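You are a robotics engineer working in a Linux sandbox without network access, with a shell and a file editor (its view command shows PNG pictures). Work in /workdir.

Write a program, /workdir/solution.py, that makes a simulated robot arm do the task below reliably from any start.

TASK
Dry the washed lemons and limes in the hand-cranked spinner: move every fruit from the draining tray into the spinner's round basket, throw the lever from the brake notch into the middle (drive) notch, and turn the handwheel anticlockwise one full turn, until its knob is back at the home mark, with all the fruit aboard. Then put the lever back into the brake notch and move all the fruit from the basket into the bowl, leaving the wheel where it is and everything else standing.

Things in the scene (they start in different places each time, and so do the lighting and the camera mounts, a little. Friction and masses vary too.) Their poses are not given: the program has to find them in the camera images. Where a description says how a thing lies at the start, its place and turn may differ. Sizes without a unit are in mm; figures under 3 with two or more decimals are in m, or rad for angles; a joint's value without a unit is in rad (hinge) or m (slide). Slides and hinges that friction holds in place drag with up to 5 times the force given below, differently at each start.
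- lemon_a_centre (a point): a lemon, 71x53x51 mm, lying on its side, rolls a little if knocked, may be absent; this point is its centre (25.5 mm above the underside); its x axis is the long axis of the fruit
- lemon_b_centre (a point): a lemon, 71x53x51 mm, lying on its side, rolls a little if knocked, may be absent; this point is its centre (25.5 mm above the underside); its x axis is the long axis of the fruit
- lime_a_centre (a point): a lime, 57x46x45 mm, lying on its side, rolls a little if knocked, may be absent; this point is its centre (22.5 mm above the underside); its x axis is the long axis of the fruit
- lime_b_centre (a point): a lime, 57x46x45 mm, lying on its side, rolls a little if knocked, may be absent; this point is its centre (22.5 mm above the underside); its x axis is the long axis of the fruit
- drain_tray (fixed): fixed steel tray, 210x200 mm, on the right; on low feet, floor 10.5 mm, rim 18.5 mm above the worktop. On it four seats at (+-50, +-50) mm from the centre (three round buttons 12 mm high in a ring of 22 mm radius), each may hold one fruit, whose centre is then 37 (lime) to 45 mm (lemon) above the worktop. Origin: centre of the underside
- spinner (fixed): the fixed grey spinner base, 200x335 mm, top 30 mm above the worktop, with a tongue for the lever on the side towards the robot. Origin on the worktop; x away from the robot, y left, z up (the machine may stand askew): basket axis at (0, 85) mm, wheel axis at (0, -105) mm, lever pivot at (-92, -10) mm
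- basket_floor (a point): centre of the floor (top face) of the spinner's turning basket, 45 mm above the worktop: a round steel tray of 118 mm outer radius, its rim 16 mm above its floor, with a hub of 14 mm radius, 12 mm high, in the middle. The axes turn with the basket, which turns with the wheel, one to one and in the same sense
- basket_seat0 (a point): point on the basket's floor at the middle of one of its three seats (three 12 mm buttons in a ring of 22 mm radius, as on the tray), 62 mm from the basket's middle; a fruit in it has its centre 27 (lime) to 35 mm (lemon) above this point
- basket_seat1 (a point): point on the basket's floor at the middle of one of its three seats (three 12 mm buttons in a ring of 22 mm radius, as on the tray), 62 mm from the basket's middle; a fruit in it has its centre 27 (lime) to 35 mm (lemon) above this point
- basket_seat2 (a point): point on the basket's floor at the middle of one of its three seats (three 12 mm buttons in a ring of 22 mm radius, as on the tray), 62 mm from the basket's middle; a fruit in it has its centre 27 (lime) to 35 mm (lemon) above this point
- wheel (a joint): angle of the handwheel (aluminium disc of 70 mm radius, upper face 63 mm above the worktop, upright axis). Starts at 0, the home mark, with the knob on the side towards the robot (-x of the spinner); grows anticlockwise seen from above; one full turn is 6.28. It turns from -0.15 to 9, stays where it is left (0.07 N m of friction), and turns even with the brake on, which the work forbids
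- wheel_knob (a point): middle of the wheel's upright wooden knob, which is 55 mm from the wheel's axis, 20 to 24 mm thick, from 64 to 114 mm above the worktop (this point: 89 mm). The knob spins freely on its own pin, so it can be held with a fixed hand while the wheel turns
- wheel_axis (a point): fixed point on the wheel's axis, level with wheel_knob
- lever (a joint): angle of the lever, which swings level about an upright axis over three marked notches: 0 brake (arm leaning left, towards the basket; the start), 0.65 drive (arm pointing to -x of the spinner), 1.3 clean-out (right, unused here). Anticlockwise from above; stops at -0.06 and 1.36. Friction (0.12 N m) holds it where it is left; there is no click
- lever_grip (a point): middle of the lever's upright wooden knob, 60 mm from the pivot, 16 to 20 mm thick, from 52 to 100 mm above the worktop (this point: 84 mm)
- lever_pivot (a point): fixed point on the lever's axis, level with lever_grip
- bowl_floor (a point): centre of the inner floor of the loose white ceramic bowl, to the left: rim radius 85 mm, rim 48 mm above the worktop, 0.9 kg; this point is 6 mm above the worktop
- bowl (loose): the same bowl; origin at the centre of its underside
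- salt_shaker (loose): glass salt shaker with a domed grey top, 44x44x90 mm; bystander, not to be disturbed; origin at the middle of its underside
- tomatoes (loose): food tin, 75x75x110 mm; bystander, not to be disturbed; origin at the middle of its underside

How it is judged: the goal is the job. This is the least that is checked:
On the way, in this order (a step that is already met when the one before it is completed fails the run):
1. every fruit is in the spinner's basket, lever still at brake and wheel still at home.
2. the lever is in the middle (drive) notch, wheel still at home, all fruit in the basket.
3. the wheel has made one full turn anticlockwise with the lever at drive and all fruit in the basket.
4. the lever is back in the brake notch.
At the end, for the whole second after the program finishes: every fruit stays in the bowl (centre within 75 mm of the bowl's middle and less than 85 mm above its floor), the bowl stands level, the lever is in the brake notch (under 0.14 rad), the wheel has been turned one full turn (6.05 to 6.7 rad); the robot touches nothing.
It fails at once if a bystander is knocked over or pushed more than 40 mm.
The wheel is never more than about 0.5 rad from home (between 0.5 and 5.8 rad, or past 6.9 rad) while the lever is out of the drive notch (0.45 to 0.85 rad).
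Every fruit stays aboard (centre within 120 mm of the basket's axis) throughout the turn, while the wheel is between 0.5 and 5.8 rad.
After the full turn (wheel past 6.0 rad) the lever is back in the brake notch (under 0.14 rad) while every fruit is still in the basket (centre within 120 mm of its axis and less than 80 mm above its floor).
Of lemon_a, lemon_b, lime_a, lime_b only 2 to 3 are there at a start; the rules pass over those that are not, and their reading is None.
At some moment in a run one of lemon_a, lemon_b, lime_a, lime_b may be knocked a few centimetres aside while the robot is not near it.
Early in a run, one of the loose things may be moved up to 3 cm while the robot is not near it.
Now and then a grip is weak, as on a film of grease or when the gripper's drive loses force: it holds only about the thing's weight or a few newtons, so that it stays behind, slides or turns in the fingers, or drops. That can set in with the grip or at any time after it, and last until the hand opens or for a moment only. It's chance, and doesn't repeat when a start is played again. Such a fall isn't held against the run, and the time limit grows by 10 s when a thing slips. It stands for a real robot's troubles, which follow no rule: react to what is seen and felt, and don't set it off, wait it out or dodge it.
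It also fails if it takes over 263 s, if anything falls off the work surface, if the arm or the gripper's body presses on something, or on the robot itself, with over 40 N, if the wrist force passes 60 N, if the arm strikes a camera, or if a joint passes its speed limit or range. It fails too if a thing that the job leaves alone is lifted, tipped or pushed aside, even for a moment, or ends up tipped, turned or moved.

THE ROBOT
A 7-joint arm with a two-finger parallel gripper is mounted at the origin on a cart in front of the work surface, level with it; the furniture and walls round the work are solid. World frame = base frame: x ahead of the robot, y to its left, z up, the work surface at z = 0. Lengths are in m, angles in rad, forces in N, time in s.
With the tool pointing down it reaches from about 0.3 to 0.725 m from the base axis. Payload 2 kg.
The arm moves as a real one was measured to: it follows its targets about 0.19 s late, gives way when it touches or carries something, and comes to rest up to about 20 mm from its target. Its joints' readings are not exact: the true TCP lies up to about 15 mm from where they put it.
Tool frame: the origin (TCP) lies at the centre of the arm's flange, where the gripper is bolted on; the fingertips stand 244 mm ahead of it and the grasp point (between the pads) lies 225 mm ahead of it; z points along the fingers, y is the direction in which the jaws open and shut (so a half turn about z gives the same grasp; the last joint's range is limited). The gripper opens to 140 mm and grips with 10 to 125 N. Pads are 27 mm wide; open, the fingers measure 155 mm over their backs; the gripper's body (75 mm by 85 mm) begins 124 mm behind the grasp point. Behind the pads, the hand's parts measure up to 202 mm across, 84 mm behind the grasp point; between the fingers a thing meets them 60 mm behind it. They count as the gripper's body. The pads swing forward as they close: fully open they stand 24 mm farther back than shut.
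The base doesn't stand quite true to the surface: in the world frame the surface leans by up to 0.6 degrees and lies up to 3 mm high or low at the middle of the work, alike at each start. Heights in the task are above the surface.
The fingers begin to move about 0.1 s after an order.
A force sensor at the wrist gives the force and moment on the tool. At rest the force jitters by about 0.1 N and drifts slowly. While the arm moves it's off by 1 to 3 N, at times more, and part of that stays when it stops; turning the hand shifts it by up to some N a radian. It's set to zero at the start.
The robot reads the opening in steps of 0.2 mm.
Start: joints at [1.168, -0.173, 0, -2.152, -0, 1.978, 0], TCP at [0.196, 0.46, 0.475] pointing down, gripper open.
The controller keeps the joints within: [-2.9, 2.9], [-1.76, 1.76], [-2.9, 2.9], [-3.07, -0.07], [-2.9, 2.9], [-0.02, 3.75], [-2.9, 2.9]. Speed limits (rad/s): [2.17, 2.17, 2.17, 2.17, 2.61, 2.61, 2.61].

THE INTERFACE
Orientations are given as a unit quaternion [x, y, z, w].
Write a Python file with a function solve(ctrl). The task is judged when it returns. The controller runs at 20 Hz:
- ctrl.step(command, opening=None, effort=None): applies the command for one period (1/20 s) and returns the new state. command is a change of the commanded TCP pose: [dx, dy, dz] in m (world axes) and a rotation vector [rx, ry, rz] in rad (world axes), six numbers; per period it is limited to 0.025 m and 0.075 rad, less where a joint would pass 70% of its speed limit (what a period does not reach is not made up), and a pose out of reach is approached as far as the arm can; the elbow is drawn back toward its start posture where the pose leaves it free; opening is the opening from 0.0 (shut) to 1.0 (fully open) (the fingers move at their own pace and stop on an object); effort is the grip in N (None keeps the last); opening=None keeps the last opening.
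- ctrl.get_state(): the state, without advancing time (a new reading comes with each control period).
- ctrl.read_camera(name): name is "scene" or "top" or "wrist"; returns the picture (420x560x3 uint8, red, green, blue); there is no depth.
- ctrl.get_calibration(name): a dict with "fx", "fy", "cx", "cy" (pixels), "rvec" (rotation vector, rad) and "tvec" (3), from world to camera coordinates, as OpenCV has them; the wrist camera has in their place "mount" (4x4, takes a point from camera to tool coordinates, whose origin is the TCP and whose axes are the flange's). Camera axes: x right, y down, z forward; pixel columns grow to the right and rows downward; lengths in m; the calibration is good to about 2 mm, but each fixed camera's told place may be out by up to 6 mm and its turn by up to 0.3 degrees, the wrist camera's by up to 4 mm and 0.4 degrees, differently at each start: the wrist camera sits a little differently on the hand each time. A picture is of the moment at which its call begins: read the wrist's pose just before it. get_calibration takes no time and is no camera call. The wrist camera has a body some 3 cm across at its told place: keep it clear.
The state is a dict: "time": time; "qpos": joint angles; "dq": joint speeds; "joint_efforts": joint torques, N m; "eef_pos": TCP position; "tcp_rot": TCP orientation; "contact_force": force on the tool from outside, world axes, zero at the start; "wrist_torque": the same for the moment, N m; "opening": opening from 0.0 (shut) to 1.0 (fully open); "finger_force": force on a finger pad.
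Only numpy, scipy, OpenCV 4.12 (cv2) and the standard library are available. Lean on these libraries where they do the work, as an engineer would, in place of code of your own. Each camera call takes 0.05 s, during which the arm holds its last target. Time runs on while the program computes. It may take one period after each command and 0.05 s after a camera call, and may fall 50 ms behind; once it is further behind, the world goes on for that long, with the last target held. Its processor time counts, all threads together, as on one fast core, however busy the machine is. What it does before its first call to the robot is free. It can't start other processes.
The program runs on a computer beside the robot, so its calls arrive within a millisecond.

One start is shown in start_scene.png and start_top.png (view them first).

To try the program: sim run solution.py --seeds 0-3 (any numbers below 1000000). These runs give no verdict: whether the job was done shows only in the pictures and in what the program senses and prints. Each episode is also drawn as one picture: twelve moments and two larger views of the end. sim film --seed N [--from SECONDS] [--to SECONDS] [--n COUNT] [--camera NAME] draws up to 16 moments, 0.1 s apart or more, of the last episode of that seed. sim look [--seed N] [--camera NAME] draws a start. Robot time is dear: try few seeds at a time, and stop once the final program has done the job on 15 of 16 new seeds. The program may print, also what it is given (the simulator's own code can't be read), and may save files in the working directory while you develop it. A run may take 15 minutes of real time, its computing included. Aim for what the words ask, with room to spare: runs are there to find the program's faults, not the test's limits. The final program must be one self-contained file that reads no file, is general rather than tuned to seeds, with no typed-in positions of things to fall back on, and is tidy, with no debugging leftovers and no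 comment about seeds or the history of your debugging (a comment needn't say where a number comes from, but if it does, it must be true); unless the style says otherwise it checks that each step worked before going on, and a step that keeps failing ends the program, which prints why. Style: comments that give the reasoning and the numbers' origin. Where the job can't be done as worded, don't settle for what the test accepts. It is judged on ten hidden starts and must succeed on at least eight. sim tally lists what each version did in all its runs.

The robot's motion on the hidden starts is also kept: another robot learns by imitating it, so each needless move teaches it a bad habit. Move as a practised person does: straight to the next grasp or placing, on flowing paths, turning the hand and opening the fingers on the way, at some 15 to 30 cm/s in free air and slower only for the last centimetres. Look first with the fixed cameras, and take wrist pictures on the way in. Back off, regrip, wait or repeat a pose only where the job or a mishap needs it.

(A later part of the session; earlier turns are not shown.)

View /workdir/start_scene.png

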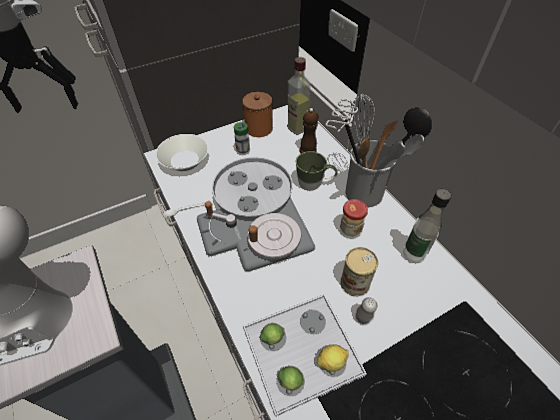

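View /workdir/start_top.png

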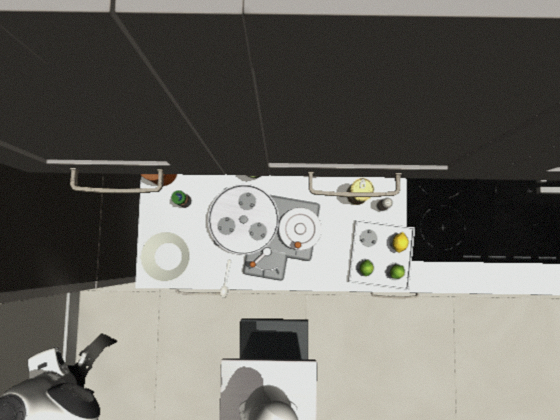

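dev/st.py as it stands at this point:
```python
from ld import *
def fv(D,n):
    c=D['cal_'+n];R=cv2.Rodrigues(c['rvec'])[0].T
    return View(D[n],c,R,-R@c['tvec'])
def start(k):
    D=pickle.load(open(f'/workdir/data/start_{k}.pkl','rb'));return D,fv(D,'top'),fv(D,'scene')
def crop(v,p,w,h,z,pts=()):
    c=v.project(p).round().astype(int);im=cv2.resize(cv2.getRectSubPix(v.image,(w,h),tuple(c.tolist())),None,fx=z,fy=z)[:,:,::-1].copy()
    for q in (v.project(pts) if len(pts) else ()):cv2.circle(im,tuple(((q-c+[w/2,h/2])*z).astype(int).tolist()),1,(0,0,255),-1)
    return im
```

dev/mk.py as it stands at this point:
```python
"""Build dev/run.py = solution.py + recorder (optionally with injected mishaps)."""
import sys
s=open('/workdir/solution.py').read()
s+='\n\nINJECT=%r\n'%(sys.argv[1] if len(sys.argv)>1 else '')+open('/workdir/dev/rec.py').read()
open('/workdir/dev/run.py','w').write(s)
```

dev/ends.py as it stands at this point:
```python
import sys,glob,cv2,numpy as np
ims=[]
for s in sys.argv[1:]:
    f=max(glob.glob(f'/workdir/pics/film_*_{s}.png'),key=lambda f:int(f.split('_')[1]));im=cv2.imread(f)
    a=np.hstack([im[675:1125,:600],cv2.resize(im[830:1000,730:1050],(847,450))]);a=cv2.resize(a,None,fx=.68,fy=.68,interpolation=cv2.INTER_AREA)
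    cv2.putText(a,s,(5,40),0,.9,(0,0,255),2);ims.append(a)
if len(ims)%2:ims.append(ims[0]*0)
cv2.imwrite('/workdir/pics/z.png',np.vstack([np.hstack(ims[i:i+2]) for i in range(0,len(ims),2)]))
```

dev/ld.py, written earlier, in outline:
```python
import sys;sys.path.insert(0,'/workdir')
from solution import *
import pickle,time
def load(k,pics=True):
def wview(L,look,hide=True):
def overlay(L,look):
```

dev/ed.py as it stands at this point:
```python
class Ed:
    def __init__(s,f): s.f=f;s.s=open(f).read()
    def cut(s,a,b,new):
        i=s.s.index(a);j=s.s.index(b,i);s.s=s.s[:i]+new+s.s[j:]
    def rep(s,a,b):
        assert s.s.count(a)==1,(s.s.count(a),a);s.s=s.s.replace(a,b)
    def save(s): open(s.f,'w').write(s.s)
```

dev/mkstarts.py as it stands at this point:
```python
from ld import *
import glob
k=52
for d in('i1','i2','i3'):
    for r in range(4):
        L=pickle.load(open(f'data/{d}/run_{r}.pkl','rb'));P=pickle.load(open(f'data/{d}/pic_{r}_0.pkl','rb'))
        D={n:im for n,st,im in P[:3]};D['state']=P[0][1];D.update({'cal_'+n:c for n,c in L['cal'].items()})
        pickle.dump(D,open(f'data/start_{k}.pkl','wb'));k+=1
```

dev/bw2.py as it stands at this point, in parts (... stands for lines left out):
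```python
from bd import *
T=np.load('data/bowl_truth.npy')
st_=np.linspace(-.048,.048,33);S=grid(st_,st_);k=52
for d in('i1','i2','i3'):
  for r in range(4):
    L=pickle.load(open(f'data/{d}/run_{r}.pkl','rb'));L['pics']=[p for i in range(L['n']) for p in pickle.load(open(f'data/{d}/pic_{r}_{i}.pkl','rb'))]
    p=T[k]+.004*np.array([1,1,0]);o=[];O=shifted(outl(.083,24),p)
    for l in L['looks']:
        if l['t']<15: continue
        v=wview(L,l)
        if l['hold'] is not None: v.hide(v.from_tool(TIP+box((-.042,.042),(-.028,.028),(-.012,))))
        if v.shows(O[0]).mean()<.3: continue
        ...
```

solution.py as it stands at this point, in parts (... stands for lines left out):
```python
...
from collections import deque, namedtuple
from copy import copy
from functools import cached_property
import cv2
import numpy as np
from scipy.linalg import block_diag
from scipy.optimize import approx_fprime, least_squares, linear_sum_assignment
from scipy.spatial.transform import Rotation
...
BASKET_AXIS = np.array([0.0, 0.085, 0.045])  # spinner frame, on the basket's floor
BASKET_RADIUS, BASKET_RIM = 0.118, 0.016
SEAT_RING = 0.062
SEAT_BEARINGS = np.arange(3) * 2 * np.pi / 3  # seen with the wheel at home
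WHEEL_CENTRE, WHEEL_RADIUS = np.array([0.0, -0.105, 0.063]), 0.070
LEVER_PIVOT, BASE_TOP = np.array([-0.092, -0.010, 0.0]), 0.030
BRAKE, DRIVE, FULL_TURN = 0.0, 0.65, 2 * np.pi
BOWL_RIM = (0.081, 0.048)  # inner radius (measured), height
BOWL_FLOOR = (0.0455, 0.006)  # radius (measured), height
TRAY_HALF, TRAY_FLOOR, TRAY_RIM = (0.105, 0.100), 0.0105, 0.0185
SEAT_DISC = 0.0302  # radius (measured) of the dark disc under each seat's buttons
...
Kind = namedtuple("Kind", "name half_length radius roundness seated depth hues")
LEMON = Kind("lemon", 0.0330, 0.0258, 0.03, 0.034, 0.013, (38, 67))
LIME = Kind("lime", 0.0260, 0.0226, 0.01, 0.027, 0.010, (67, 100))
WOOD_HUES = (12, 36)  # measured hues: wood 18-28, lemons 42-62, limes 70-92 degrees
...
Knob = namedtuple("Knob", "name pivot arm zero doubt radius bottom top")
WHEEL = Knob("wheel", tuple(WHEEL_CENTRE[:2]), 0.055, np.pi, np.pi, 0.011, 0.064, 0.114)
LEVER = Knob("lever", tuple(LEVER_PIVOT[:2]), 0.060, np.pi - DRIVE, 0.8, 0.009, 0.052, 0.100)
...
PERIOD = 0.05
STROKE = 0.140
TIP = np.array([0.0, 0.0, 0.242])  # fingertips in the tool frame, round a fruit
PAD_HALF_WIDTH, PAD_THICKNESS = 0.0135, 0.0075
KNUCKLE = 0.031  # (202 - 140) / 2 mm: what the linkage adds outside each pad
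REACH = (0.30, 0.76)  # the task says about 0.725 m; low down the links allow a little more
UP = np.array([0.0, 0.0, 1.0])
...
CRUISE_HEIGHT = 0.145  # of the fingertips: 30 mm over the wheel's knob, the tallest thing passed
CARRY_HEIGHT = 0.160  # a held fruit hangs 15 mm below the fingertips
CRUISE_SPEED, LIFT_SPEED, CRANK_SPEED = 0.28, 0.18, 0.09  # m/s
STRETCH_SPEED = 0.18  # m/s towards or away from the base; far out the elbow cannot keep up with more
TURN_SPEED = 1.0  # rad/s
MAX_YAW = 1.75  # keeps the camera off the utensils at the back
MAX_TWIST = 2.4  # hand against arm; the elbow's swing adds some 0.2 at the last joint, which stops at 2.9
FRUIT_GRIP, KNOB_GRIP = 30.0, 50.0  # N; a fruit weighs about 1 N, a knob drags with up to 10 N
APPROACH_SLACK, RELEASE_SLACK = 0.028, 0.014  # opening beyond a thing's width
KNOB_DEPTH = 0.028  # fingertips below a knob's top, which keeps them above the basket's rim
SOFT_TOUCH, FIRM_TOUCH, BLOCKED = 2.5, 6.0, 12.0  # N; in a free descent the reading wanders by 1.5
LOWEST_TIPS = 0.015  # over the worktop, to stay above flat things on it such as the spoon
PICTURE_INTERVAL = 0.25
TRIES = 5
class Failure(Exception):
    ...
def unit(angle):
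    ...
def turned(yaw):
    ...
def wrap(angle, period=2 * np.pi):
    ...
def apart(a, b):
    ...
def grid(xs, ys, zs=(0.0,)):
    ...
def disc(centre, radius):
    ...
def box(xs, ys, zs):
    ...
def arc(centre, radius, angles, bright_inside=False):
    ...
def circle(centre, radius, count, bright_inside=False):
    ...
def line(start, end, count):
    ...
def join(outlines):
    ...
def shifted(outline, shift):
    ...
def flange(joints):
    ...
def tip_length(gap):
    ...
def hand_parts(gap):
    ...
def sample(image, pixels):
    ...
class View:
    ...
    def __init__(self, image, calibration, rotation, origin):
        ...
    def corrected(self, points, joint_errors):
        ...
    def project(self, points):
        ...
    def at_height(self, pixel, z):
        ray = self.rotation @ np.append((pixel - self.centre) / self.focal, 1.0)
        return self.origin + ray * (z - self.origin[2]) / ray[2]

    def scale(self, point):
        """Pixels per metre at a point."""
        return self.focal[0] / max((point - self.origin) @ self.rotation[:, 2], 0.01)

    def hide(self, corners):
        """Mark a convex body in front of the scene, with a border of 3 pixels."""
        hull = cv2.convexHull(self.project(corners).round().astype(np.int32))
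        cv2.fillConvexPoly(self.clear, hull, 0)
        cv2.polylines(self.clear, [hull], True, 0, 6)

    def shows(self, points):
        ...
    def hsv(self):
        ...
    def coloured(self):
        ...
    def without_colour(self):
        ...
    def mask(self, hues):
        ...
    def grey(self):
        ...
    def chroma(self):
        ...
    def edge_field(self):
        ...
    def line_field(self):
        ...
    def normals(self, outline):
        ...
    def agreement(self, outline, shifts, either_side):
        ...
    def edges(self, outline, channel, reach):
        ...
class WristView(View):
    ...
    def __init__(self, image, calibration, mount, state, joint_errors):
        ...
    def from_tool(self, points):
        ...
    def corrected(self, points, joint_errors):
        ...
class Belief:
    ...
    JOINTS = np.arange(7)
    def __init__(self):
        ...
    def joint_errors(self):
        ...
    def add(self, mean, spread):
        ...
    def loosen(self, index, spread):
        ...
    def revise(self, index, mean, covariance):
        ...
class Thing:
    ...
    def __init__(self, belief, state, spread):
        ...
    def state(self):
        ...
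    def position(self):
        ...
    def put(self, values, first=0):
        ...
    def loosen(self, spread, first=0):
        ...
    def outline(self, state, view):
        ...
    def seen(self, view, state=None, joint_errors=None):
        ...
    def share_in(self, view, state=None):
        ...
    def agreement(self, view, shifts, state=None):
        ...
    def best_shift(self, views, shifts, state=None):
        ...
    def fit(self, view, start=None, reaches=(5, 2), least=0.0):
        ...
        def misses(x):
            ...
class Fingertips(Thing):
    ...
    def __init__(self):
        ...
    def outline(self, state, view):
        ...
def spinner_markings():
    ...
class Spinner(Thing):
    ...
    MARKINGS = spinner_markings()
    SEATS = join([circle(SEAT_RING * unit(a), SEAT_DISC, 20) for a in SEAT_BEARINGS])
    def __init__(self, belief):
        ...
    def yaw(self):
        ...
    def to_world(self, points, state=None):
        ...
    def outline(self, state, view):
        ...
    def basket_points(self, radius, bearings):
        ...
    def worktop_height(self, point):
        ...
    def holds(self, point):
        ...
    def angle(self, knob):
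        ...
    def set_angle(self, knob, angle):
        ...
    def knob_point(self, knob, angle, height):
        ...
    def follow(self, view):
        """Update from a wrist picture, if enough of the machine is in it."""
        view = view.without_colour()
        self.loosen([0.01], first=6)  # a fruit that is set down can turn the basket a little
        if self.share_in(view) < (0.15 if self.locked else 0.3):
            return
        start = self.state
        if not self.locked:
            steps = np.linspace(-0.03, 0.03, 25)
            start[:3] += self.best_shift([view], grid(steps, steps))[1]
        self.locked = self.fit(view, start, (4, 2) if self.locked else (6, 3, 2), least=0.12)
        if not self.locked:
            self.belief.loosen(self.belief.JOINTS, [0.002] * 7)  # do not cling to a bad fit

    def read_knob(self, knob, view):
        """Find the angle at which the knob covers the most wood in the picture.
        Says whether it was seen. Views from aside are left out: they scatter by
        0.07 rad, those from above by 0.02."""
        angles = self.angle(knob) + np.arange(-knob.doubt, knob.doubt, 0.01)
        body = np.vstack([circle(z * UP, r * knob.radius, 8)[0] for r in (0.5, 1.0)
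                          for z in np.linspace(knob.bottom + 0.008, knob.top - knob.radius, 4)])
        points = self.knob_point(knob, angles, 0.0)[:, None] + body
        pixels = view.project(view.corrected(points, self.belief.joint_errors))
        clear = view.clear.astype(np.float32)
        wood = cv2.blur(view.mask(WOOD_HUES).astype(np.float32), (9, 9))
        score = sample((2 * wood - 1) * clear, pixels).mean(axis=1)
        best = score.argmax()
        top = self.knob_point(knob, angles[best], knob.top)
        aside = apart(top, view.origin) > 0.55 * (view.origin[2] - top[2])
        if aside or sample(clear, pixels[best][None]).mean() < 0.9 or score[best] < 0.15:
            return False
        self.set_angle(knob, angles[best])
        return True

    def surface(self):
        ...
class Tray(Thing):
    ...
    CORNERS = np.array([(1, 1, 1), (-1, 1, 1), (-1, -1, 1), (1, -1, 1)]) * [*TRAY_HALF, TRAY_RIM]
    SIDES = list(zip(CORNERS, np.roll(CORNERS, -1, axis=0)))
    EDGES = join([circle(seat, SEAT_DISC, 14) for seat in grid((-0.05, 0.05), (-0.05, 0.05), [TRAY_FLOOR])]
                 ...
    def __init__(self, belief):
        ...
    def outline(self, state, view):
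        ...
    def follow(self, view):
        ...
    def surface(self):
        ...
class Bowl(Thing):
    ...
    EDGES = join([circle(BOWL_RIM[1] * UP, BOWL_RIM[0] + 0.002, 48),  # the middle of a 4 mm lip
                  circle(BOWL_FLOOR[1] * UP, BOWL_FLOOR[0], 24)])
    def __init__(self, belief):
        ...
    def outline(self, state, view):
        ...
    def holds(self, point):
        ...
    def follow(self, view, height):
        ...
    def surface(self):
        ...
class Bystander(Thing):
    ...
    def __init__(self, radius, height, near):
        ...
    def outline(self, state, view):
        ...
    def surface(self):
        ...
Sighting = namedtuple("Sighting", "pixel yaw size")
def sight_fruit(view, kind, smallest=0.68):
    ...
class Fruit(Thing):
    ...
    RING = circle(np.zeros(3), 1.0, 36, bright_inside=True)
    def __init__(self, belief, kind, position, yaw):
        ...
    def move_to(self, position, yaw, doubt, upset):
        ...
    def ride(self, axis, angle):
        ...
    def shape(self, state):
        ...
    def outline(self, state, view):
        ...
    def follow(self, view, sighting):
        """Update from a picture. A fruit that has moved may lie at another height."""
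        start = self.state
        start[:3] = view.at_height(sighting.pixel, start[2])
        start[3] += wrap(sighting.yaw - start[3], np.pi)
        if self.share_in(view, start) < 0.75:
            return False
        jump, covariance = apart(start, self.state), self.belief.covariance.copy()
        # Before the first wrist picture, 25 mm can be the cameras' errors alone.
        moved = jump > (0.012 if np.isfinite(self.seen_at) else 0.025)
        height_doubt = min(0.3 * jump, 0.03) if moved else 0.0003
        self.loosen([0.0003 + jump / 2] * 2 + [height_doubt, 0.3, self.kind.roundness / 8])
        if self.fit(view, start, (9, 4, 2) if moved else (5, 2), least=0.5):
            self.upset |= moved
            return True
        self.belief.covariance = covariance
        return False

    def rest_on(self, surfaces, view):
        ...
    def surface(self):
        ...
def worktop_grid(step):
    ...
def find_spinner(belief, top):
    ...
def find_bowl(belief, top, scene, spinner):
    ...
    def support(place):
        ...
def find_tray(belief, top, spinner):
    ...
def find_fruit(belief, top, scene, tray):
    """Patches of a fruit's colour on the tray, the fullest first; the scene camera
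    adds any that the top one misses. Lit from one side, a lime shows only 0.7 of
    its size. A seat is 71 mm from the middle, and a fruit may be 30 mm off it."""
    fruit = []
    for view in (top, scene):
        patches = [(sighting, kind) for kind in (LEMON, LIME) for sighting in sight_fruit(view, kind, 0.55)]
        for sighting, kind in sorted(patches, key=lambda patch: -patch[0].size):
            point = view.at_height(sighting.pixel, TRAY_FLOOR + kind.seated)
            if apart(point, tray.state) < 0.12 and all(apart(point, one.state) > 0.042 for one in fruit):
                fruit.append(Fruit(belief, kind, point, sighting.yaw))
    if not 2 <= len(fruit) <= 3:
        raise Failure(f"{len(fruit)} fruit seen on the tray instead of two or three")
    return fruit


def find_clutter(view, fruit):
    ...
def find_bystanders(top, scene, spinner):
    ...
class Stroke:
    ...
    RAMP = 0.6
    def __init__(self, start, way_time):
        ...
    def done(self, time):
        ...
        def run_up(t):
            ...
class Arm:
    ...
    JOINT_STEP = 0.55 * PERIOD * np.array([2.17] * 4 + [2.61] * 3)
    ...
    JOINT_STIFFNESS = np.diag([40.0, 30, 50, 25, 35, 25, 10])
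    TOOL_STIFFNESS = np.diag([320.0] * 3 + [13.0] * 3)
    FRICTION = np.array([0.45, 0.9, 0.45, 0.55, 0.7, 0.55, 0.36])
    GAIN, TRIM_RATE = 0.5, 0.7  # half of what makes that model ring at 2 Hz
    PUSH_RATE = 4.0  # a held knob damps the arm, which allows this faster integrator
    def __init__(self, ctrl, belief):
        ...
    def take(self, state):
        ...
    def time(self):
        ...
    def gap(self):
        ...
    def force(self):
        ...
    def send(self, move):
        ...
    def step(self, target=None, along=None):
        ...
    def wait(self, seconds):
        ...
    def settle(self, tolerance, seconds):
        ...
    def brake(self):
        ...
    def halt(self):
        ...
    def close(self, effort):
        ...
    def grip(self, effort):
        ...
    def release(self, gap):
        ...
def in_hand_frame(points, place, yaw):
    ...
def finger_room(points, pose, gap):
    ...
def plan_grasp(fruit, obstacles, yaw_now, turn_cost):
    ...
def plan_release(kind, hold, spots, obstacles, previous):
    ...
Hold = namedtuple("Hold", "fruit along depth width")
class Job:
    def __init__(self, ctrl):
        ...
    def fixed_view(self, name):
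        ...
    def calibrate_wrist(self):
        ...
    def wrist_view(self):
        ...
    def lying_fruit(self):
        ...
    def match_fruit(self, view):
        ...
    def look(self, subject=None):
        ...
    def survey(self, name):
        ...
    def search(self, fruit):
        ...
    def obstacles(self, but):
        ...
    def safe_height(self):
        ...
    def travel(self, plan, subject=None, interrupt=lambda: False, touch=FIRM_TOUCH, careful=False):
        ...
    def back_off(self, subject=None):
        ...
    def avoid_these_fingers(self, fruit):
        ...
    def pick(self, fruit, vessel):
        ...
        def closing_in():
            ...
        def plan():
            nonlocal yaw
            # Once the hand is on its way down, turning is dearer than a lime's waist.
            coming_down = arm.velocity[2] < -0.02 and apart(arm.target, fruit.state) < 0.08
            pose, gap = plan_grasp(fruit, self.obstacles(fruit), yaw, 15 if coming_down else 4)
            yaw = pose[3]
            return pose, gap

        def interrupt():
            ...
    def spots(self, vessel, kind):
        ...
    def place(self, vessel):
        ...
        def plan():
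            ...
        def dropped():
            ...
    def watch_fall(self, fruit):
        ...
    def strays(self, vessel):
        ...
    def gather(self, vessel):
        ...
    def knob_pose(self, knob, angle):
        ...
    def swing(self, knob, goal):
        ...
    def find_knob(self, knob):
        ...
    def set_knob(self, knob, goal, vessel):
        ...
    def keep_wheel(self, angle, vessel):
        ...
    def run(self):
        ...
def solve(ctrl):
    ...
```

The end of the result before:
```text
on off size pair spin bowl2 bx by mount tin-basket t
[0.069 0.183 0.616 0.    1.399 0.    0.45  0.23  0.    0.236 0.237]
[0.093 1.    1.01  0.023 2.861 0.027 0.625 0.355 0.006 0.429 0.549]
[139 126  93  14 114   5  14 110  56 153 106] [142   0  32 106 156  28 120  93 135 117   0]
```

```bash
cd /workdir && export OMP_NUM_THREADS=1 OPENBLAS_NUM_THREADS=1; sed -i 's/a lime shows only 0.7 of/a lime shows only 0.6 of/; s/apart(point, tray.state) < 0.12 and/apart(point, tray.state) < 0.13 and/' solution.py; cat > dev/q.py <<'E'
from st import *
M={int(b):int(a) for a,b in(l.split() for l in open('data/map.txt'))};R=[];bad=[]
for k in range(161):
    D,top,scene=start(k);m=np.array(D['cal_wrist']['mount']);v=View(D['wrist'],D['cal_wrist'],m[:3,:3],m[:3,3]);f=Fingertips()
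    if not f.fit(v,reaches=(9,4,2)):bad.append(k)
    B=Belief();sp=find_spinner(B,top);t=find_tray(B,top,sp)
    R.append(min(s.size for v in(top,scene) for kind in(LEMON,LIME) for s in sight_fruit(v,kind,.55) if apart(v.at_height(s.pixel,.04),t.state)<.13))
o=np.argsort(R)[:5];print([(k,M.get(k),round(R[k],2)) for k in o],M[114],M[148]);print('mount fit failed',bad)
sheet([start(k)[0][n][:,:,::-1] for k,n in [(o[0],'top'),(o[1],'top'),(114,'top')]+[(b,'wrist') for b in bad[:6]]])
E
python3 dev/q.py
```

View /workdir/pics/z.png

```text
Traceback (most recent call last):
  File "/workdir/dev/q.py", line 2, in <module>
    M={int(b):int(a) for a,b in(l.split() for l in open('data/map.txt'))};R=[];bad=[]
              ~~~^^^
ValueError: invalid literal for int() with base 10: '64:'
```

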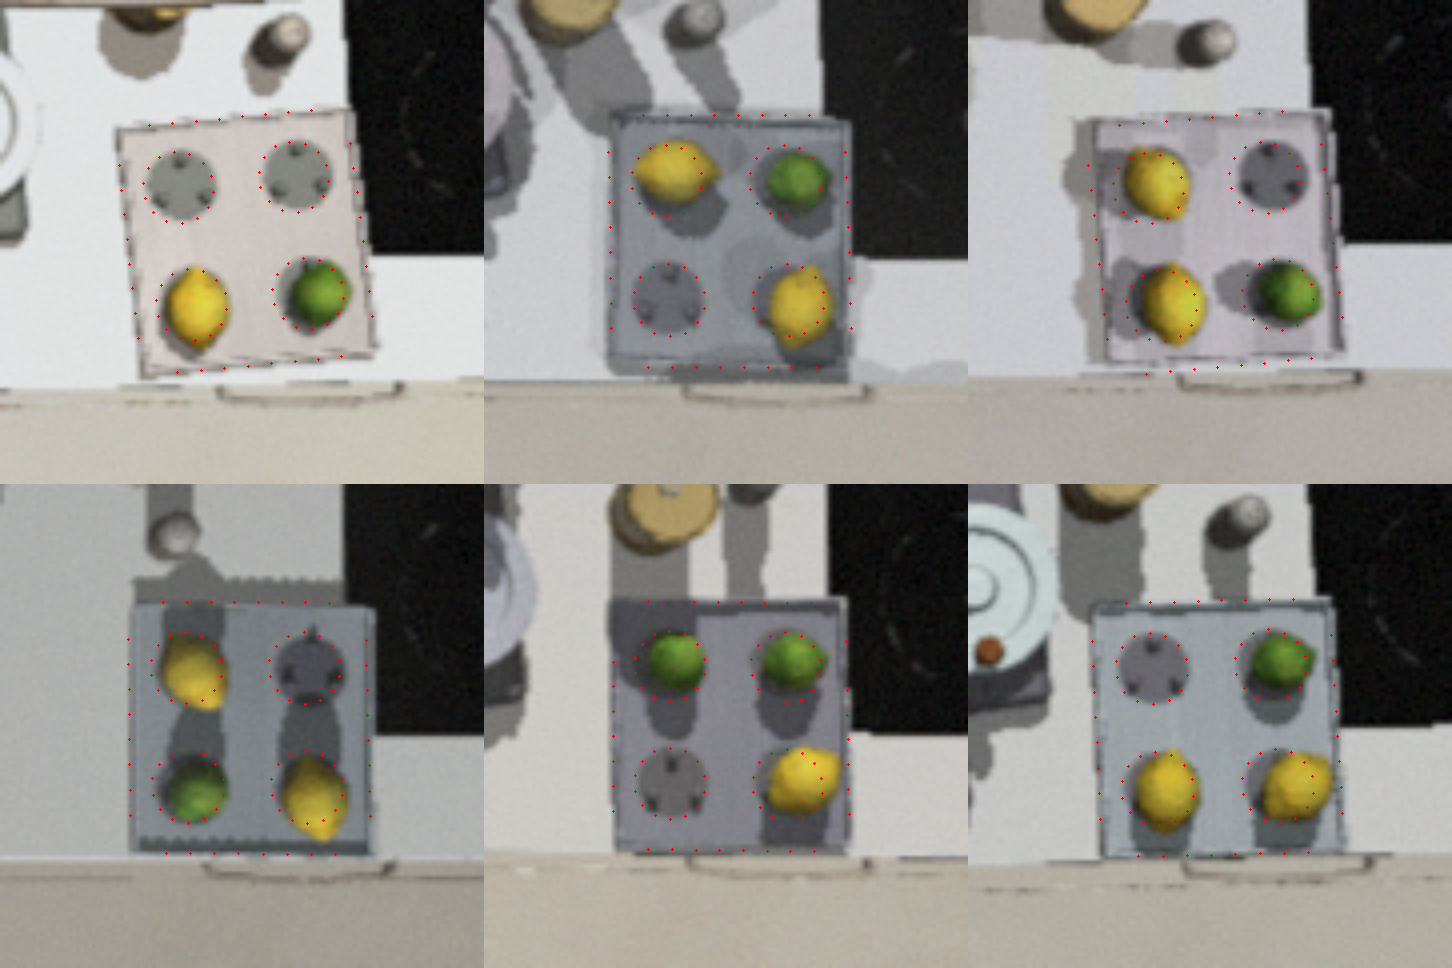

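```bash
cd /workdir && export OMP_NUM_THREADS=1 OPENBLAS_NUM_THREADS=1; sed -i 's/://' data/map.txt; grep -n "0.6 of\|< 0.13 and" solution.py; python3 dev/q.py
```

```text
808:    adds any that the top one misses. Lit from one side, a lime shows only 0.6 of
815:            if apart(point, tray.state) < 0.13 and all(apart(point, one.state) > 0.042 for one in fruit):
[(np.int64(93), 92, np.float64(0.62)), (np.int64(106), 109, np.float64(0.67)), (np.int64(57), None, np.float64(0.73)), (np.int64(43), None, np.float64(0.8)), (np.int64(38), None, np.float64(0.81))] 117 151
mount fit failed []
```

```bash
cd /workdir && ls pics | grep -E "_10[0-3]\.png"; mkdir -p data/h1 && mv data/ev_* data/run_* data/pic_* data/h1/; python3 dev/mk.py && sim run dev/run.py --seeds 92,103,109,151; for k in 0 1 2 3; do echo == $k; grep -v " travel [0-3]\.[0-9] " data/ev_$k.txt; done; python3 dev/ends.py 92 103 109 151
```

```text
film_83_100.png
film_83_101.png
film_83_102.png
seed 92: ran (62.4 s, 0.35 s of it while the program computed)
  peaks (forces smoothed over 0.04 s; joint_speed as a share of its limit): {'wrist_N': 5.22, 'joint_speed': 0.42}
  printed:
    60.75 !! done: the fruit is spun and lies in the bowl
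    log 0
seed 103: ran (60.94 s, 0.24 s of it while the program computed)
  peaks (forces smoothed over 0.04 s; joint_speed as a share of its limit): {'wrist_N': 6.77, 'joint_speed': 0.54}
  printed:
    59.38 !! done: the fruit is spun and lies in the bowl
    log 2
seed 109: ran (63.43 s, 0.43 s of it while the program computed)
  peaks (forces smoothed over 0.04 s; joint_speed as a share of its limit): {'wrist_N': 6.94, 'joint_speed': 0.52}
  printed:
    61.81 !! done: the fruit is spun and lies in the bowl
    log 1
seed 151: ran (62.71 s, 0.21 s of it while the program computed)
  peaks (forces smoothed over 0.04 s; joint_speed as a share of its limit): {'wrist_N': 6.95, 'joint_speed': 0.51}
  printed:
    61.16 !! done: the fruit is spun and lies in the bowl
    log 3
seed 92 drawn, picture: /workdir/pics/film_184_92.png
seed 103 drawn, picture: /workdir/pics/film_184_103.png
seed 109 drawn, picture: /workdir/pics/film_184_109.png
seed 151 drawn, picture: /workdir/pics/film_184_151.png
4 run
== 0
5.15 pick lemon True [ 451.3 -333.9   46.6 2649.7  972.7] [-0.2 14.8 48.6] F [-0.1 -0.2  0.4]
8.40 placed; wheel -0.001
11.70 pick lime True [ 550.2 -330.8   40.3 2413.2 1001. ] [-0.3  9.4 42.9] F [-0.3 -0.7  2.6]
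15.20 placed; wheel 0.005
19.80 pick lemon True [  442.6  -375.9    39.2 -2720.1   970.4] [-0.7 13.  48.3] F [ 0.5 -0.   1.1]
23.50 placed; wheel 0.002
28.40 swing lever True 0.631 gap 16.9 F [ 0.6  1.8 -0.8] trim [-1.9 -5.   5.3]
28.70 set lever 0.631
36.05 swing wheel True 6.264 gap 20.5 F [ 1.6  0.8 -1. ] trim [-0.4 -2.9  4.8]
36.35 set wheel 6.272
40.80 swing lever True 0.019 gap 16.9 F [-3.  -4.9  0.6] trim [ 7.7 10.2  4.8]
41.10 set lever 0.029
43.70 pick lemon True [ 602.2   14.2   79.4 6200.5  975.6] [-0.2 15.1 48.3] F [-0.5 -0.8  1.6]
47.10 placed; wheel 6.258
49.90 pick lime True [ 616.6  119.1   69.6 6536.9  991.5] [-1.  10.  42.9] F [-0.4 -0.7  1.5]
53.00 placed; wheel 6.259
56.25 pick lemon True [ 701.4   60.8   75.  6198.2  963.2] [-1.3 13.6 49. ] F [-1.2 -0.8  2.9]
59.45 placed; wheel 6.268
60.75 !! done: the fruit is spun and lies in the bowl
== 1
5.31 pick lemon True [  523.5  -332.2    47.2 -2620.3   973.8] [-0.3 13.8 49.2] F [ 0.1  0.1 -0.8]
8.26 placed; wheel -0.004
11.76 pick lime True [  522.5  -432.6    39.7 -3199.9   994.7] [-1.5  9.6 42.9] F [-0.1  1.3  2.8]
15.46 placed; wheel 0.003
19.41 pick lime True [ 423.4 -432.7   42.2  990.9  983.7] [-2.6 10.1 42.9] F [0.4 0.5 2.6]
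23.11 placed; wheel -0.005
28.01 swing lever True 0.630 gap 16.9 F [ 1.2  2.  -1.4] trim [-1.5 -4.5  4.9]
28.31 set lever 0.630
35.71 swing wheel True 6.265 gap 20.5 F [ 3.2  1.8 -4.4] trim [-0.4 -5.1  4.7]
36.01 set wheel 6.276
40.01 swing lever True 0.019 gap 16.9 F [-1.6 -1.2  0.8] trim [3.7 5.  4.7]
40.31 set lever 0.019
42.76 pick lemon True [ 575.8  -38.6   80.7 6188.8  968.5] [-0.  14.5 49.7] F [0.  0.5 2.3]
46.11 placed; wheel 6.272
48.61 travel None pose [  586.3    66.8   127.9 -1454.6] err [  -0.2   -0.6   -6.3 -104.4] F [ 1.4 -0.7  1.3]
48.61 pick lime False [587.7  66.3  71.7 -12.9 977.4] None F [ 1.4 -0.7  1.3]
51.51 pick lime True [ 587.5   66.3   71.9 -198.5  980.7] [ 1.2 10.5 42.9] F [-0.4  0.6  1.8]
54.46 placed; wheel 6.271
57.51 pick lime True [ 672.7    5.3   72.2 6161.7  990.3] [-0.4 11.  42.6] F [-0.1  0.8  1.8]
60.51 placed; wheel 6.264
61.81 !! done: the fruit is spun and lies in the bowl
== 2
5.03 pick lemon True [ 451.2 -313.8   44.3 1511.   975. ] [-0.9 14.7 48.8] F [ 0.   0.1 -1. ]
8.38 placed; wheel -0.001
11.73 pick lime True [ 546.1 -313.4   40.6 2337.   992. ] [-0.3  9.7 42. ] F [-2.3 -0.1  0.1]
15.28 placed; wheel 0.004
19.38 pick lime True [ 552.  -412.4   39.1 2186.3  986. ] [ 0.6 10.3 42.2] F [-4.1  2.2  3.4]
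23.18 placed; wheel 0.001
27.93 swing lever True 0.631 gap 16.9 F [ 0.5 -2.3 -3.3] trim [-1.3  1.5  5. ]
28.23 set lever 0.631
35.68 swing wheel True 6.266 gap 20.5 F [ 1.4  1.3 -3.4] trim [ 0.5 -6.7  4.7]
35.98 set wheel 6.303
39.88 swing lever True 0.019 gap 16.9 F [-1.3 -0.9 -0.8] trim [0.7 2.2 4.6]
40.18 set lever 0.009
42.78 pick lemon True [ 577.2   42.    78.9 6473.2  958.3] [-0.2 15.1 47.7] F [-0.2 -0.8 -0.2]
45.93 placed; wheel 6.276
48.48 pick lime True [ 569.7  147.4   71.3 6863.2  989.6] [-0.8 10.3 42.9] F [-0.4 -1.  -0.9]
51.38 placed; wheel 6.277
55.03 pick lime True [ 687.8   74.1   68.8 3672.8  980.2] [-0.8  8.9 45.4] F [-0.6 -0.8 -0.2]
58.08 placed; wheel 6.274
59.38 !! done: the fruit is spun and lies in the bowl
== 3
5.11 pick lime True [ 438.2 -331.4   38.8 2433.2  999.9] [-1.  10.6 43.5] F [-0.7  0.1  0.4]
8.71 placed; wheel 0.001
12.16 pick lemon True [  536.1  -329.     44.3 -2626.1   972.8] [-1.  11.9 49.9] F [-0.   0.7  1.5]
15.81 placed; wheel 0.010
20.06 pick lemon True [  430.7  -425.6    45.4 -2920.    985.4] [-1.5 11.9 49.7] F [ 0.7 -0.   3.6]
24.11 placed; wheel 0.008
28.96 swing lever True 0.631 gap 16.9 F [ 0.7  3.2 -1. ] trim [-1.4 -6.9  5.3]
29.26 set lever 0.621
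36.71 swing wheel True 6.268 gap 20.5 F [ 3.1  1.7 -3.9] trim [ 0.2 -4.2  4.9]
37.01 set wheel 6.263
41.31 swing lever True 0.020 gap 16.9 F [-1.6 -3.7  0.6] trim [4.5 8.1 5. ]
41.61 set lever 0.020
45.26 pick lime True [ 611.7   54.9   72.9 7168.3  985. ] [-1.7 10.7 43.1] F [-0.3  0.2  1.1]
48.46 placed; wheel 6.271
51.41 pick lemon True [ 600.2  162.3   74.7 6092.8  977. ] [ 0.2 12.6 50.2] F [0.5 0.5 1.3]
54.21 placed; wheel 6.264
57.11 pick lemon True [ 697.1  115.    76.7 6181.3  975. ] [-0.7 14.3 49.9] F [-1.5 -0.3  2.9]
59.91 placed; wheel 6.292
61.16 !! done: the fruit is spun and lies in the bowl
```

```bash
cd /workdir && export OMP_NUM_THREADS=1 OPENBLAS_NUM_THREADS=1; python3 dev/ends.py 92 103 109 151 100 101 102; cp pics/z.png pics/z2.png; grep -B2 -A4 "travel None" data/ev_1.txt; cat > dev/q.py <<'E'
from ld import *
L=load(1);ims=[]
for l in L['looks']:
    if 44.5<l['t']<51.4:
        f=[f for f in l['fruit'] if f[0]=='lime' and f[1][1]>.04][0];st=L['pics'][l['pic']][1];R=flange(st['qpos'])[0]
        print('%.2f'%l['t'],f[1]*1e3,f[2],f[3],'hand yaw %.2f'%np.arctan2(R[1,0],R[0,0]))
        if 46<l['t']<49.2: ims.append(overlay(L,l))
sheet(ims[:12])
E
python3 dev/q.py
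```

View /workdir/pics/z2.png

View /workdir/pics/z.png

```text
45.86 travel 1.9 pose [591.3 294.6  21.9 -76.3] err [ 0.2 -1.9 -0.2  2.8] F [ 0.8  0.1 -1.2]
46.11 placed; wheel 6.272
48.61 travel None pose [  586.3    66.8   127.9 -1454.6] err [  -0.2   -0.6   -6.3 -104.4] F [ 1.4 -0.7  1.3]
48.61 pick lime False [587.7  66.3  71.7 -12.9 977.4] None F [ 1.4 -0.7  1.3]
51.21 travel 2.1 pose [ 585.6   66.6   61.2 -100.7] err [-1.9  0.3 -0.7 -5.9] F [ 0.4  0.5 -0. ]
51.51 pick lime True [ 587.5   66.3   71.9 -198.5  980.7] [ 1.2 10.5 42.9] F [-0.4  0.6  1.8]
54.21 travel 2.0 pose [528.9 296.5  28.  -74.8] err [-1.  -1.6  0.5  4.8] F [ 0.5  0.5 -1.2]
44.51 [ 587.9   66.6   71.2 2050.5  976.5] True False hand yaw -0.08
44.76 [ 588.    66.4   71.3 1730.5  976.2] True False hand yaw -0.08
45.01 [ 588.2   66.3   71.4 1593.8  976.4] True False hand yaw -0.08
45.26 [ 588.2   66.3   71.4 1593.8  976.4] False False hand yaw -0.09
46.11 [ 588.2   66.2   71.4 1593.5  976.4] False False hand yaw -0.09
46.36 [ 588.2   66.2   71.4 1593.5  976.4] False False hand yaw -0.09
46.61 [ 588.2   66.2   71.4 1593.5  976.4] False False hand yaw -0.09
46.86 [ 588.2   66.2   71.4 1593.5  976.4] False False hand yaw -0.11
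47.11 [ 588.2   65.8   71.5 1501.4  976.7] True False hand yaw -0.25
47.36 [ 588.2   65.8   71.5 1501.5  976.7] False False hand yaw -0.47
47.61 [ 588.2   65.8   71.5 1501.5  976.7] False False hand yaw -0.74
47.86 [ 588.2   65.8   71.5 1501.5  976.7] False False hand yaw -1.02
48.11 [588.3  65.8  71.5 140.8 976.9] True False hand yaw -1.29
48.36 [587.7  66.3  71.7 -12.9 977.4] True False hand yaw -1.49
48.61 [587.7  66.5  71.8 -58.6 978.3] True False hand yaw -1.47
48.86 [587.6  66.5  71.9 -64.8 979.1] True False hand yaw -1.38
49.11 [587.7  66.6  71.9 -67.6 979.7] True False hand yaw -1.30
49.36 [587.6  66.6  72.  -86.  980.1] True False hand yaw -1.13
49.61 [587.6  66.5  72.  -94.8 980.3] True False hand yaw -0.90
49.86 [ 587.6   66.5   72.  -112.4  980.6] True False hand yaw -0.66
50.11 [ 587.5   66.4   72.  -138.6  980.7] True False hand yaw -0.44
50.36 [ 587.5   66.3   71.9 -175.   980.7] True False hand yaw -0.23
50.61 [ 587.5   66.3   71.9 -198.5  980.7] True False hand yaw -0.13
```

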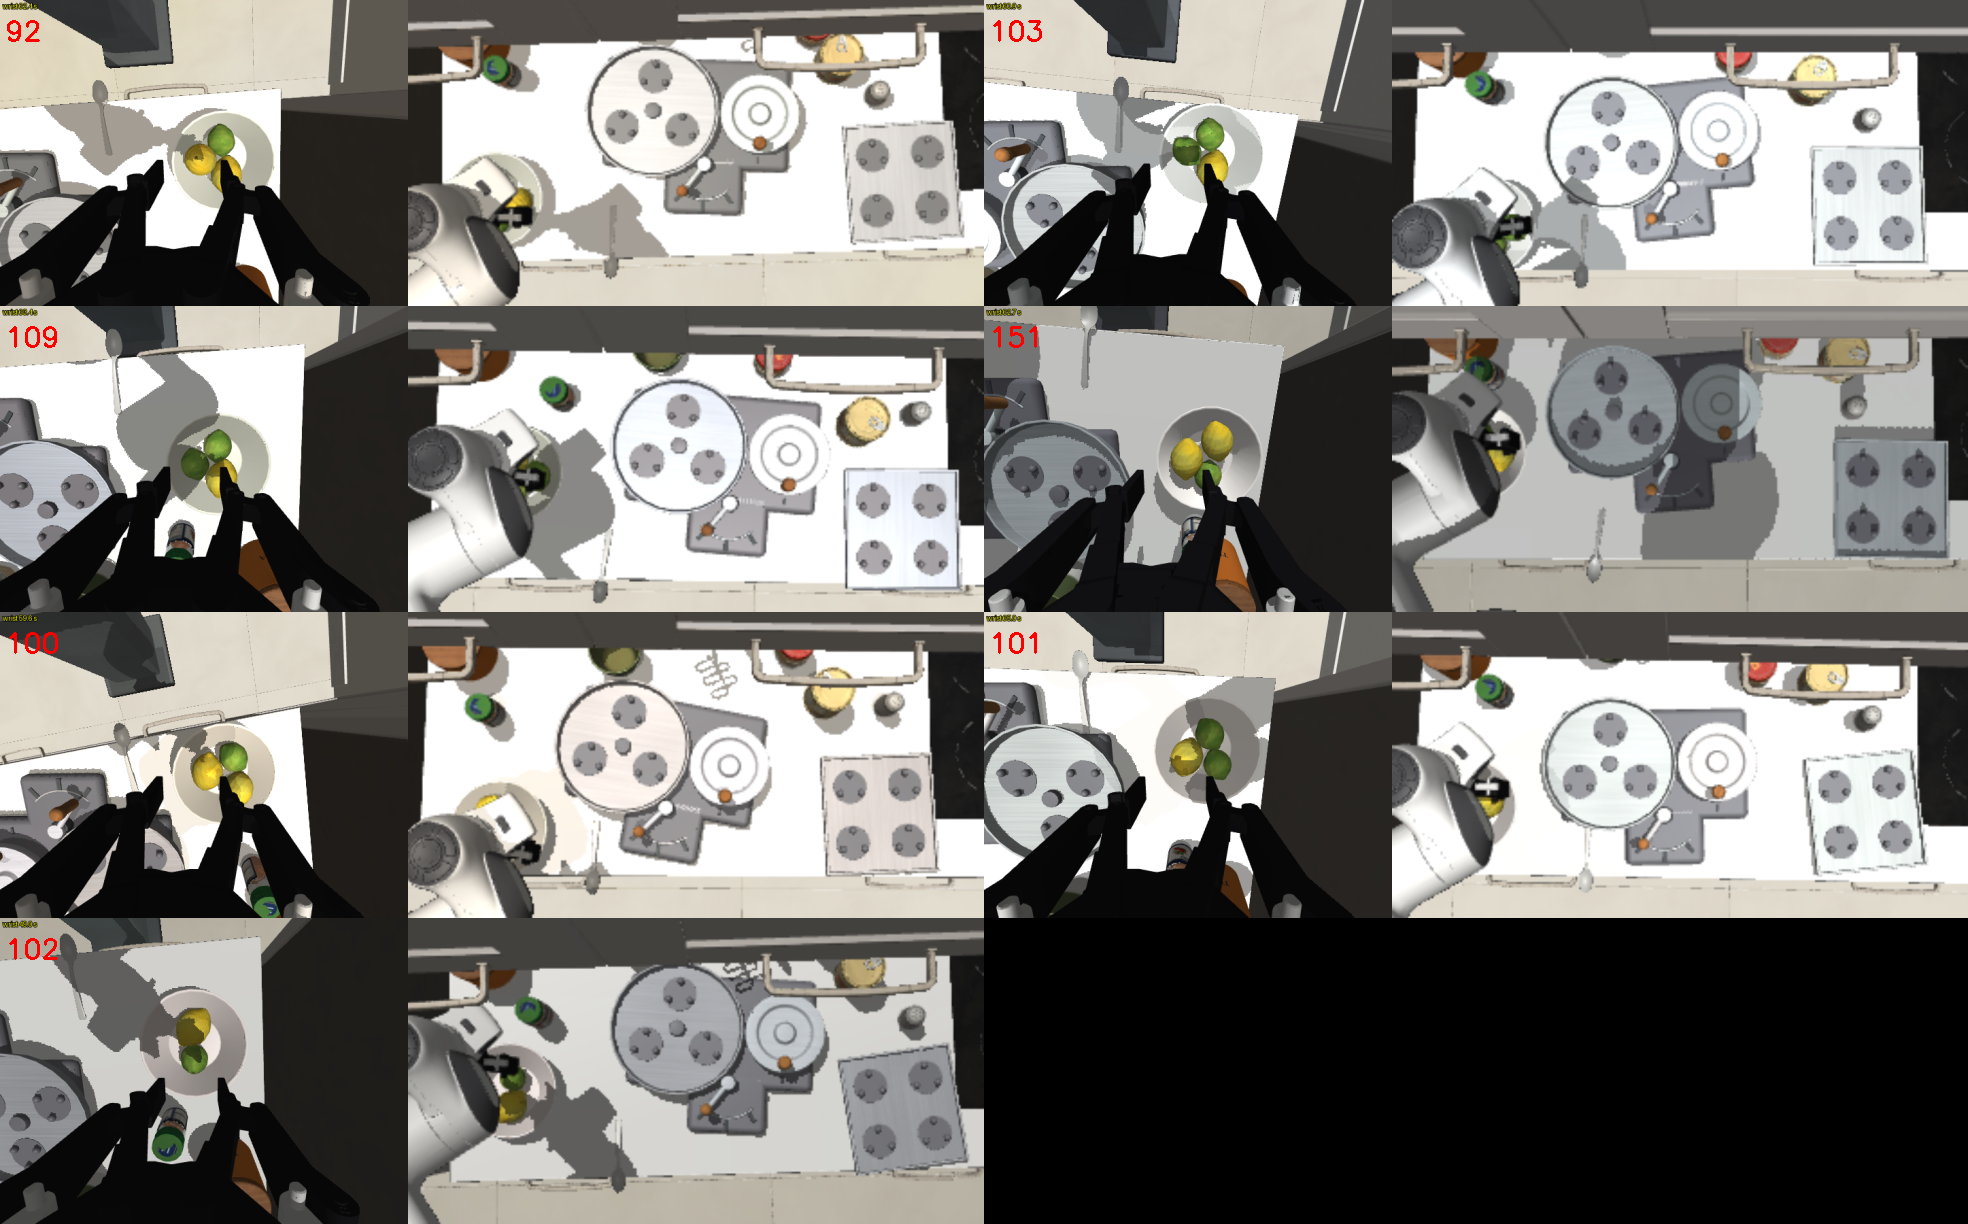

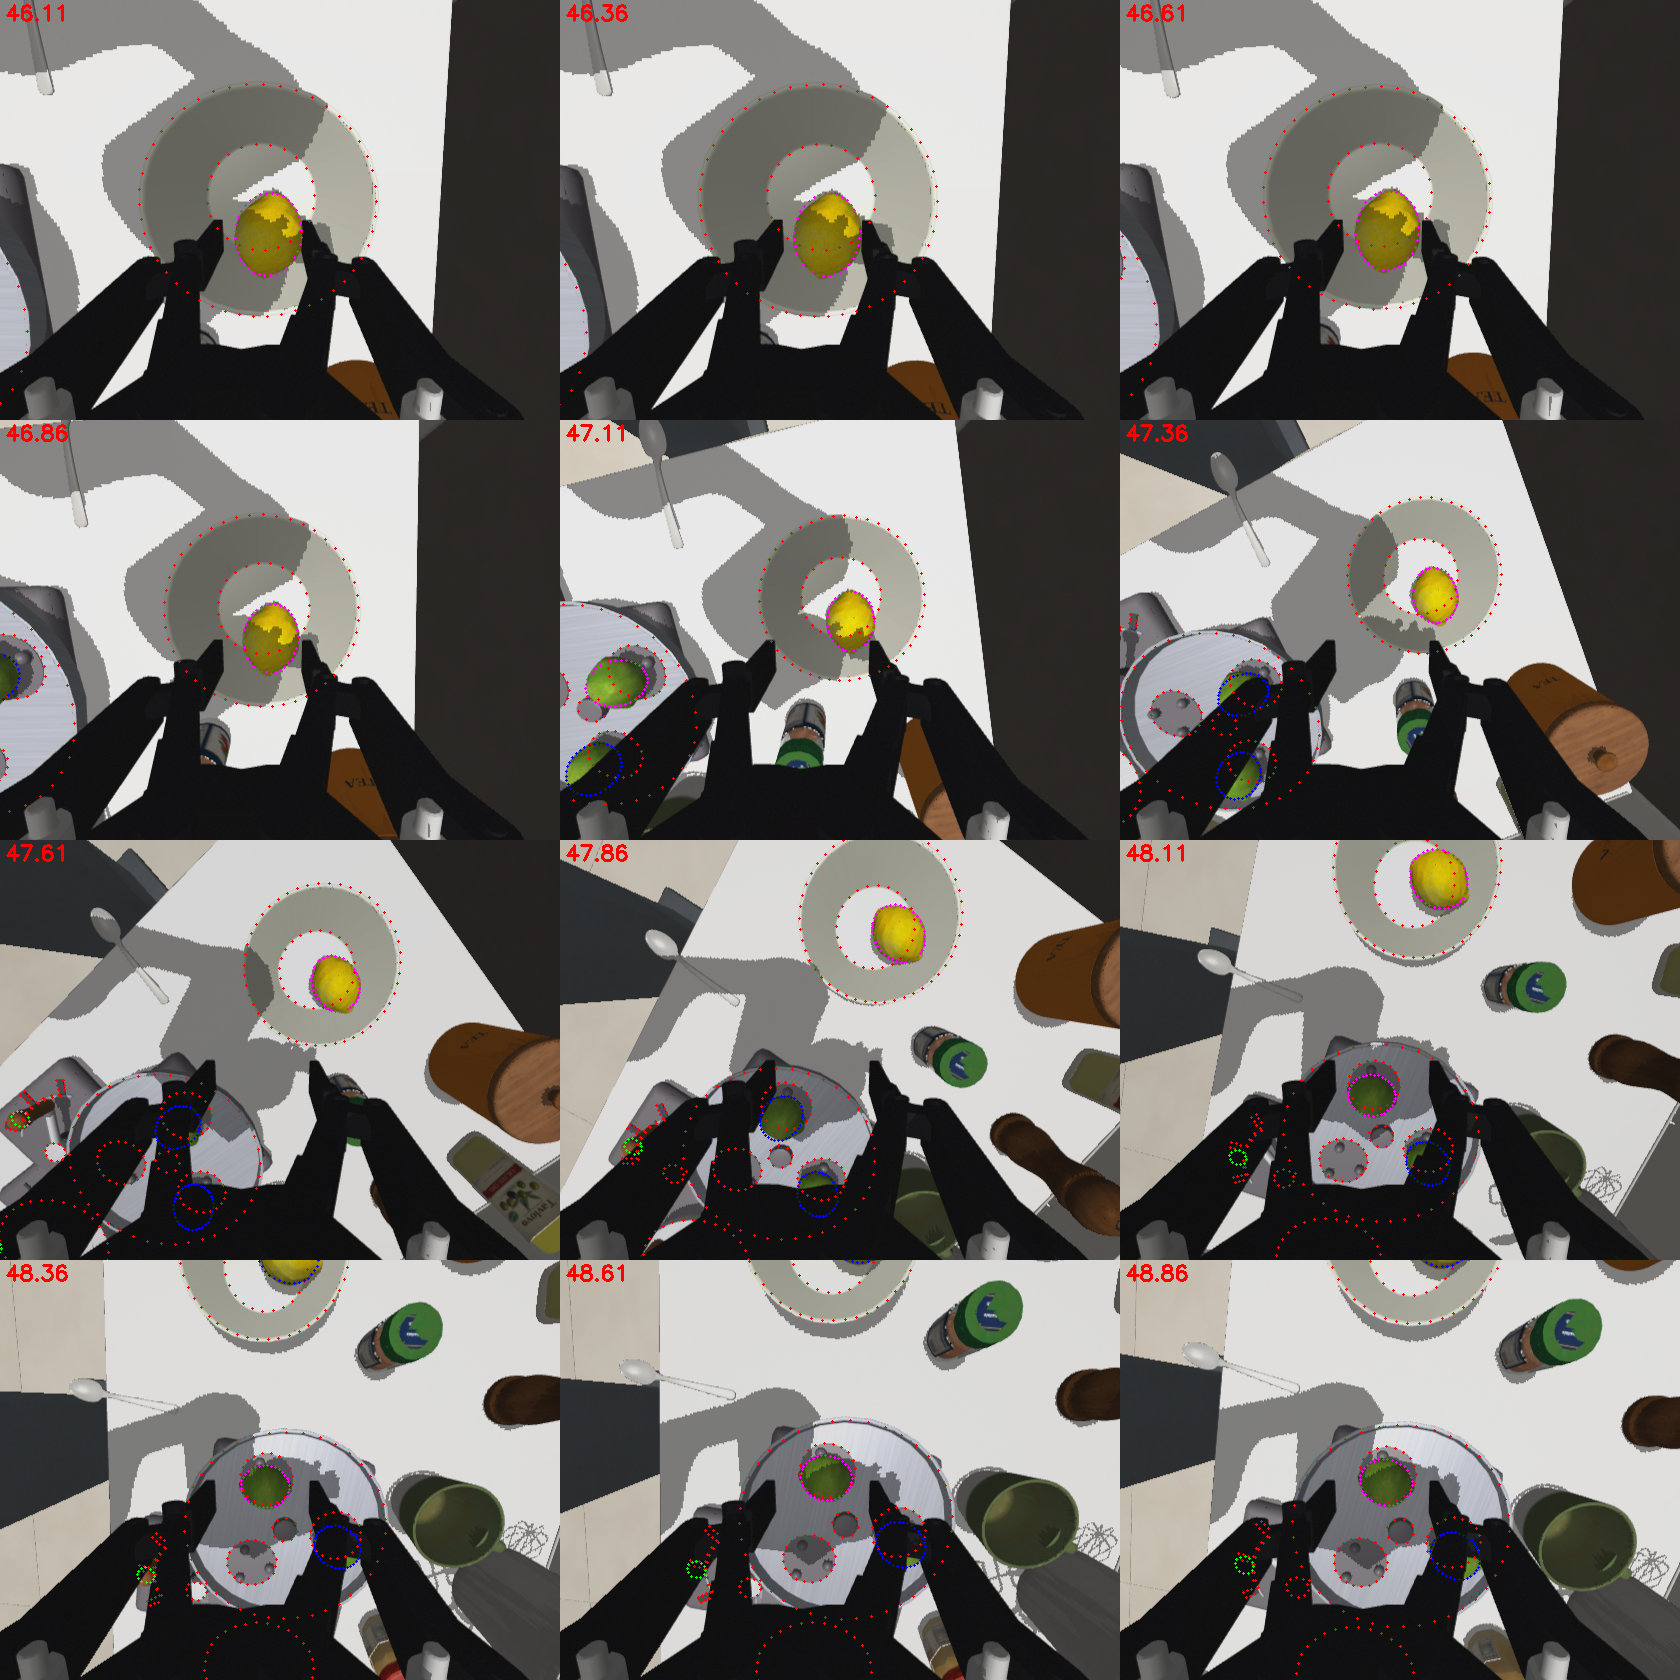

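```bash
cd /workdir && export OMP_NUM_THREADS=1 OPENBLAS_NUM_THREADS=1; cat > dev/p13.py <<'E'
from ed import Ed
e=Ed('/workdir/solution.py')
e.rep('''    def hide(self, corners):''','''    def slant(self, point):
        """Tangent of the angle between the line of sight to a point and the vertical."""
        return apart(point, self.origin) / (self.origin[2] - point[2])

    def hide(self, corners):''')
e.rep('''        top = self.knob_point(knob, angles[best], knob.top)
        aside = apart(top, view.origin) > 0.55 * (view.origin[2] - top[2])
''','''        aside = view.slant(self.knob_point(knob, angles[best], knob.top)) > 0.55
''')
e.rep('''        start = self.state
        start[:3] = view.at_height(sighting.pixel, start[2])
''','''        start, bearing = self.state, self.state[3]
        start[:3] = view.at_height(sighting.pixel, start[2])
''')
e.rep('''            self.upset |= moved
''','''            self.upset |= moved
            if self.kind is LIME and view.slant(start) > 0.4 and not moved:
                self.put([bearing], first=3)  # too round to show its long axis from aside
''')
e.rep('''            # Once the hand is on its way down, turning is dearer than a lime's waist.
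            coming_down = arm.velocity[2] < -0.02 and apart(arm.target, fruit.state) < 0.08
            pose, gap = plan_grasp(fruit, self.obstacles(fruit), yaw, 15 if coming_down else 4)
''','''            # Late on the way there is little time left to turn, so that costs more
            # than a lime's waist is worth.
            late = arm.time > began + PERIOD and apart(arm.target, fruit.state) < 0.12
            pose, gap = plan_grasp(fruit, self.obstacles(fruit), yaw, 15 if late else 4)
''')
e.save()
E
cd dev && python3 p13.py && cd .. && cat > dev/q.py <<'E'
from ld import *
# logged lime bearings against slant: error relative to the last estimate before the grip
import glob
E=[]
for d in('data','data/h1','data/i3'):
  for r in range(4):
    L=pickle.load(open(f'{d}/run_{r}.pkl','rb'));P=[p for i in range(L['n']) for p in pickle.load(open(f'{d}/pic_{r}_{i}.pkl','rb'))]
    for i in range(len(L['looks'][0]['fruit'])):
        if L['looks'][0]['fruit'][i][0]!='lime':continue
        seg=[]
        for l in L['looks']:
            f=l['fruit'][i]
            if l['hold']==i:
                if seg: E+=[(s,abs(wrap(y-seg[-1][1],np.pi))) for s,y in seg[:-1]]
                seg=[]
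            elif f[2]:
                R,p,_=flange(P[l['pic']][1]['qpos']+l['dq']);o=p+R@l['mount'][:3,3];seg.append((apart(o,f[1])/(o[2]-f[1][2]),f[1][3]))
E=np.array(E)
for a,b in((0,.25),(.25,.33),(.33,.4),(.4,.5),(.5,.65),(.65,2)):
    m=(E[:,0]>=a)&(E[:,0]<b);print(a,b,m.sum(),np.percentile(E[m,1],[50,90,100]).round(2).tolist())
E
python3 dev/q.py; awk 'length>110{print FNR": "length}' solution.py
```

```text
0 0.25 94 [0.06, 0.12, 0.32]
0.25 0.33 127 [0.03, 0.12, 0.44]
0.33 0.4 57 [0.08, 0.17, 1.56]
0.4 0.5 67 [0.09, 0.25, 1.51]
0.5 0.65 118 [0.13, 0.73, 1.48]
0.65 2 144 [0.2, 1.31, 1.56]
```

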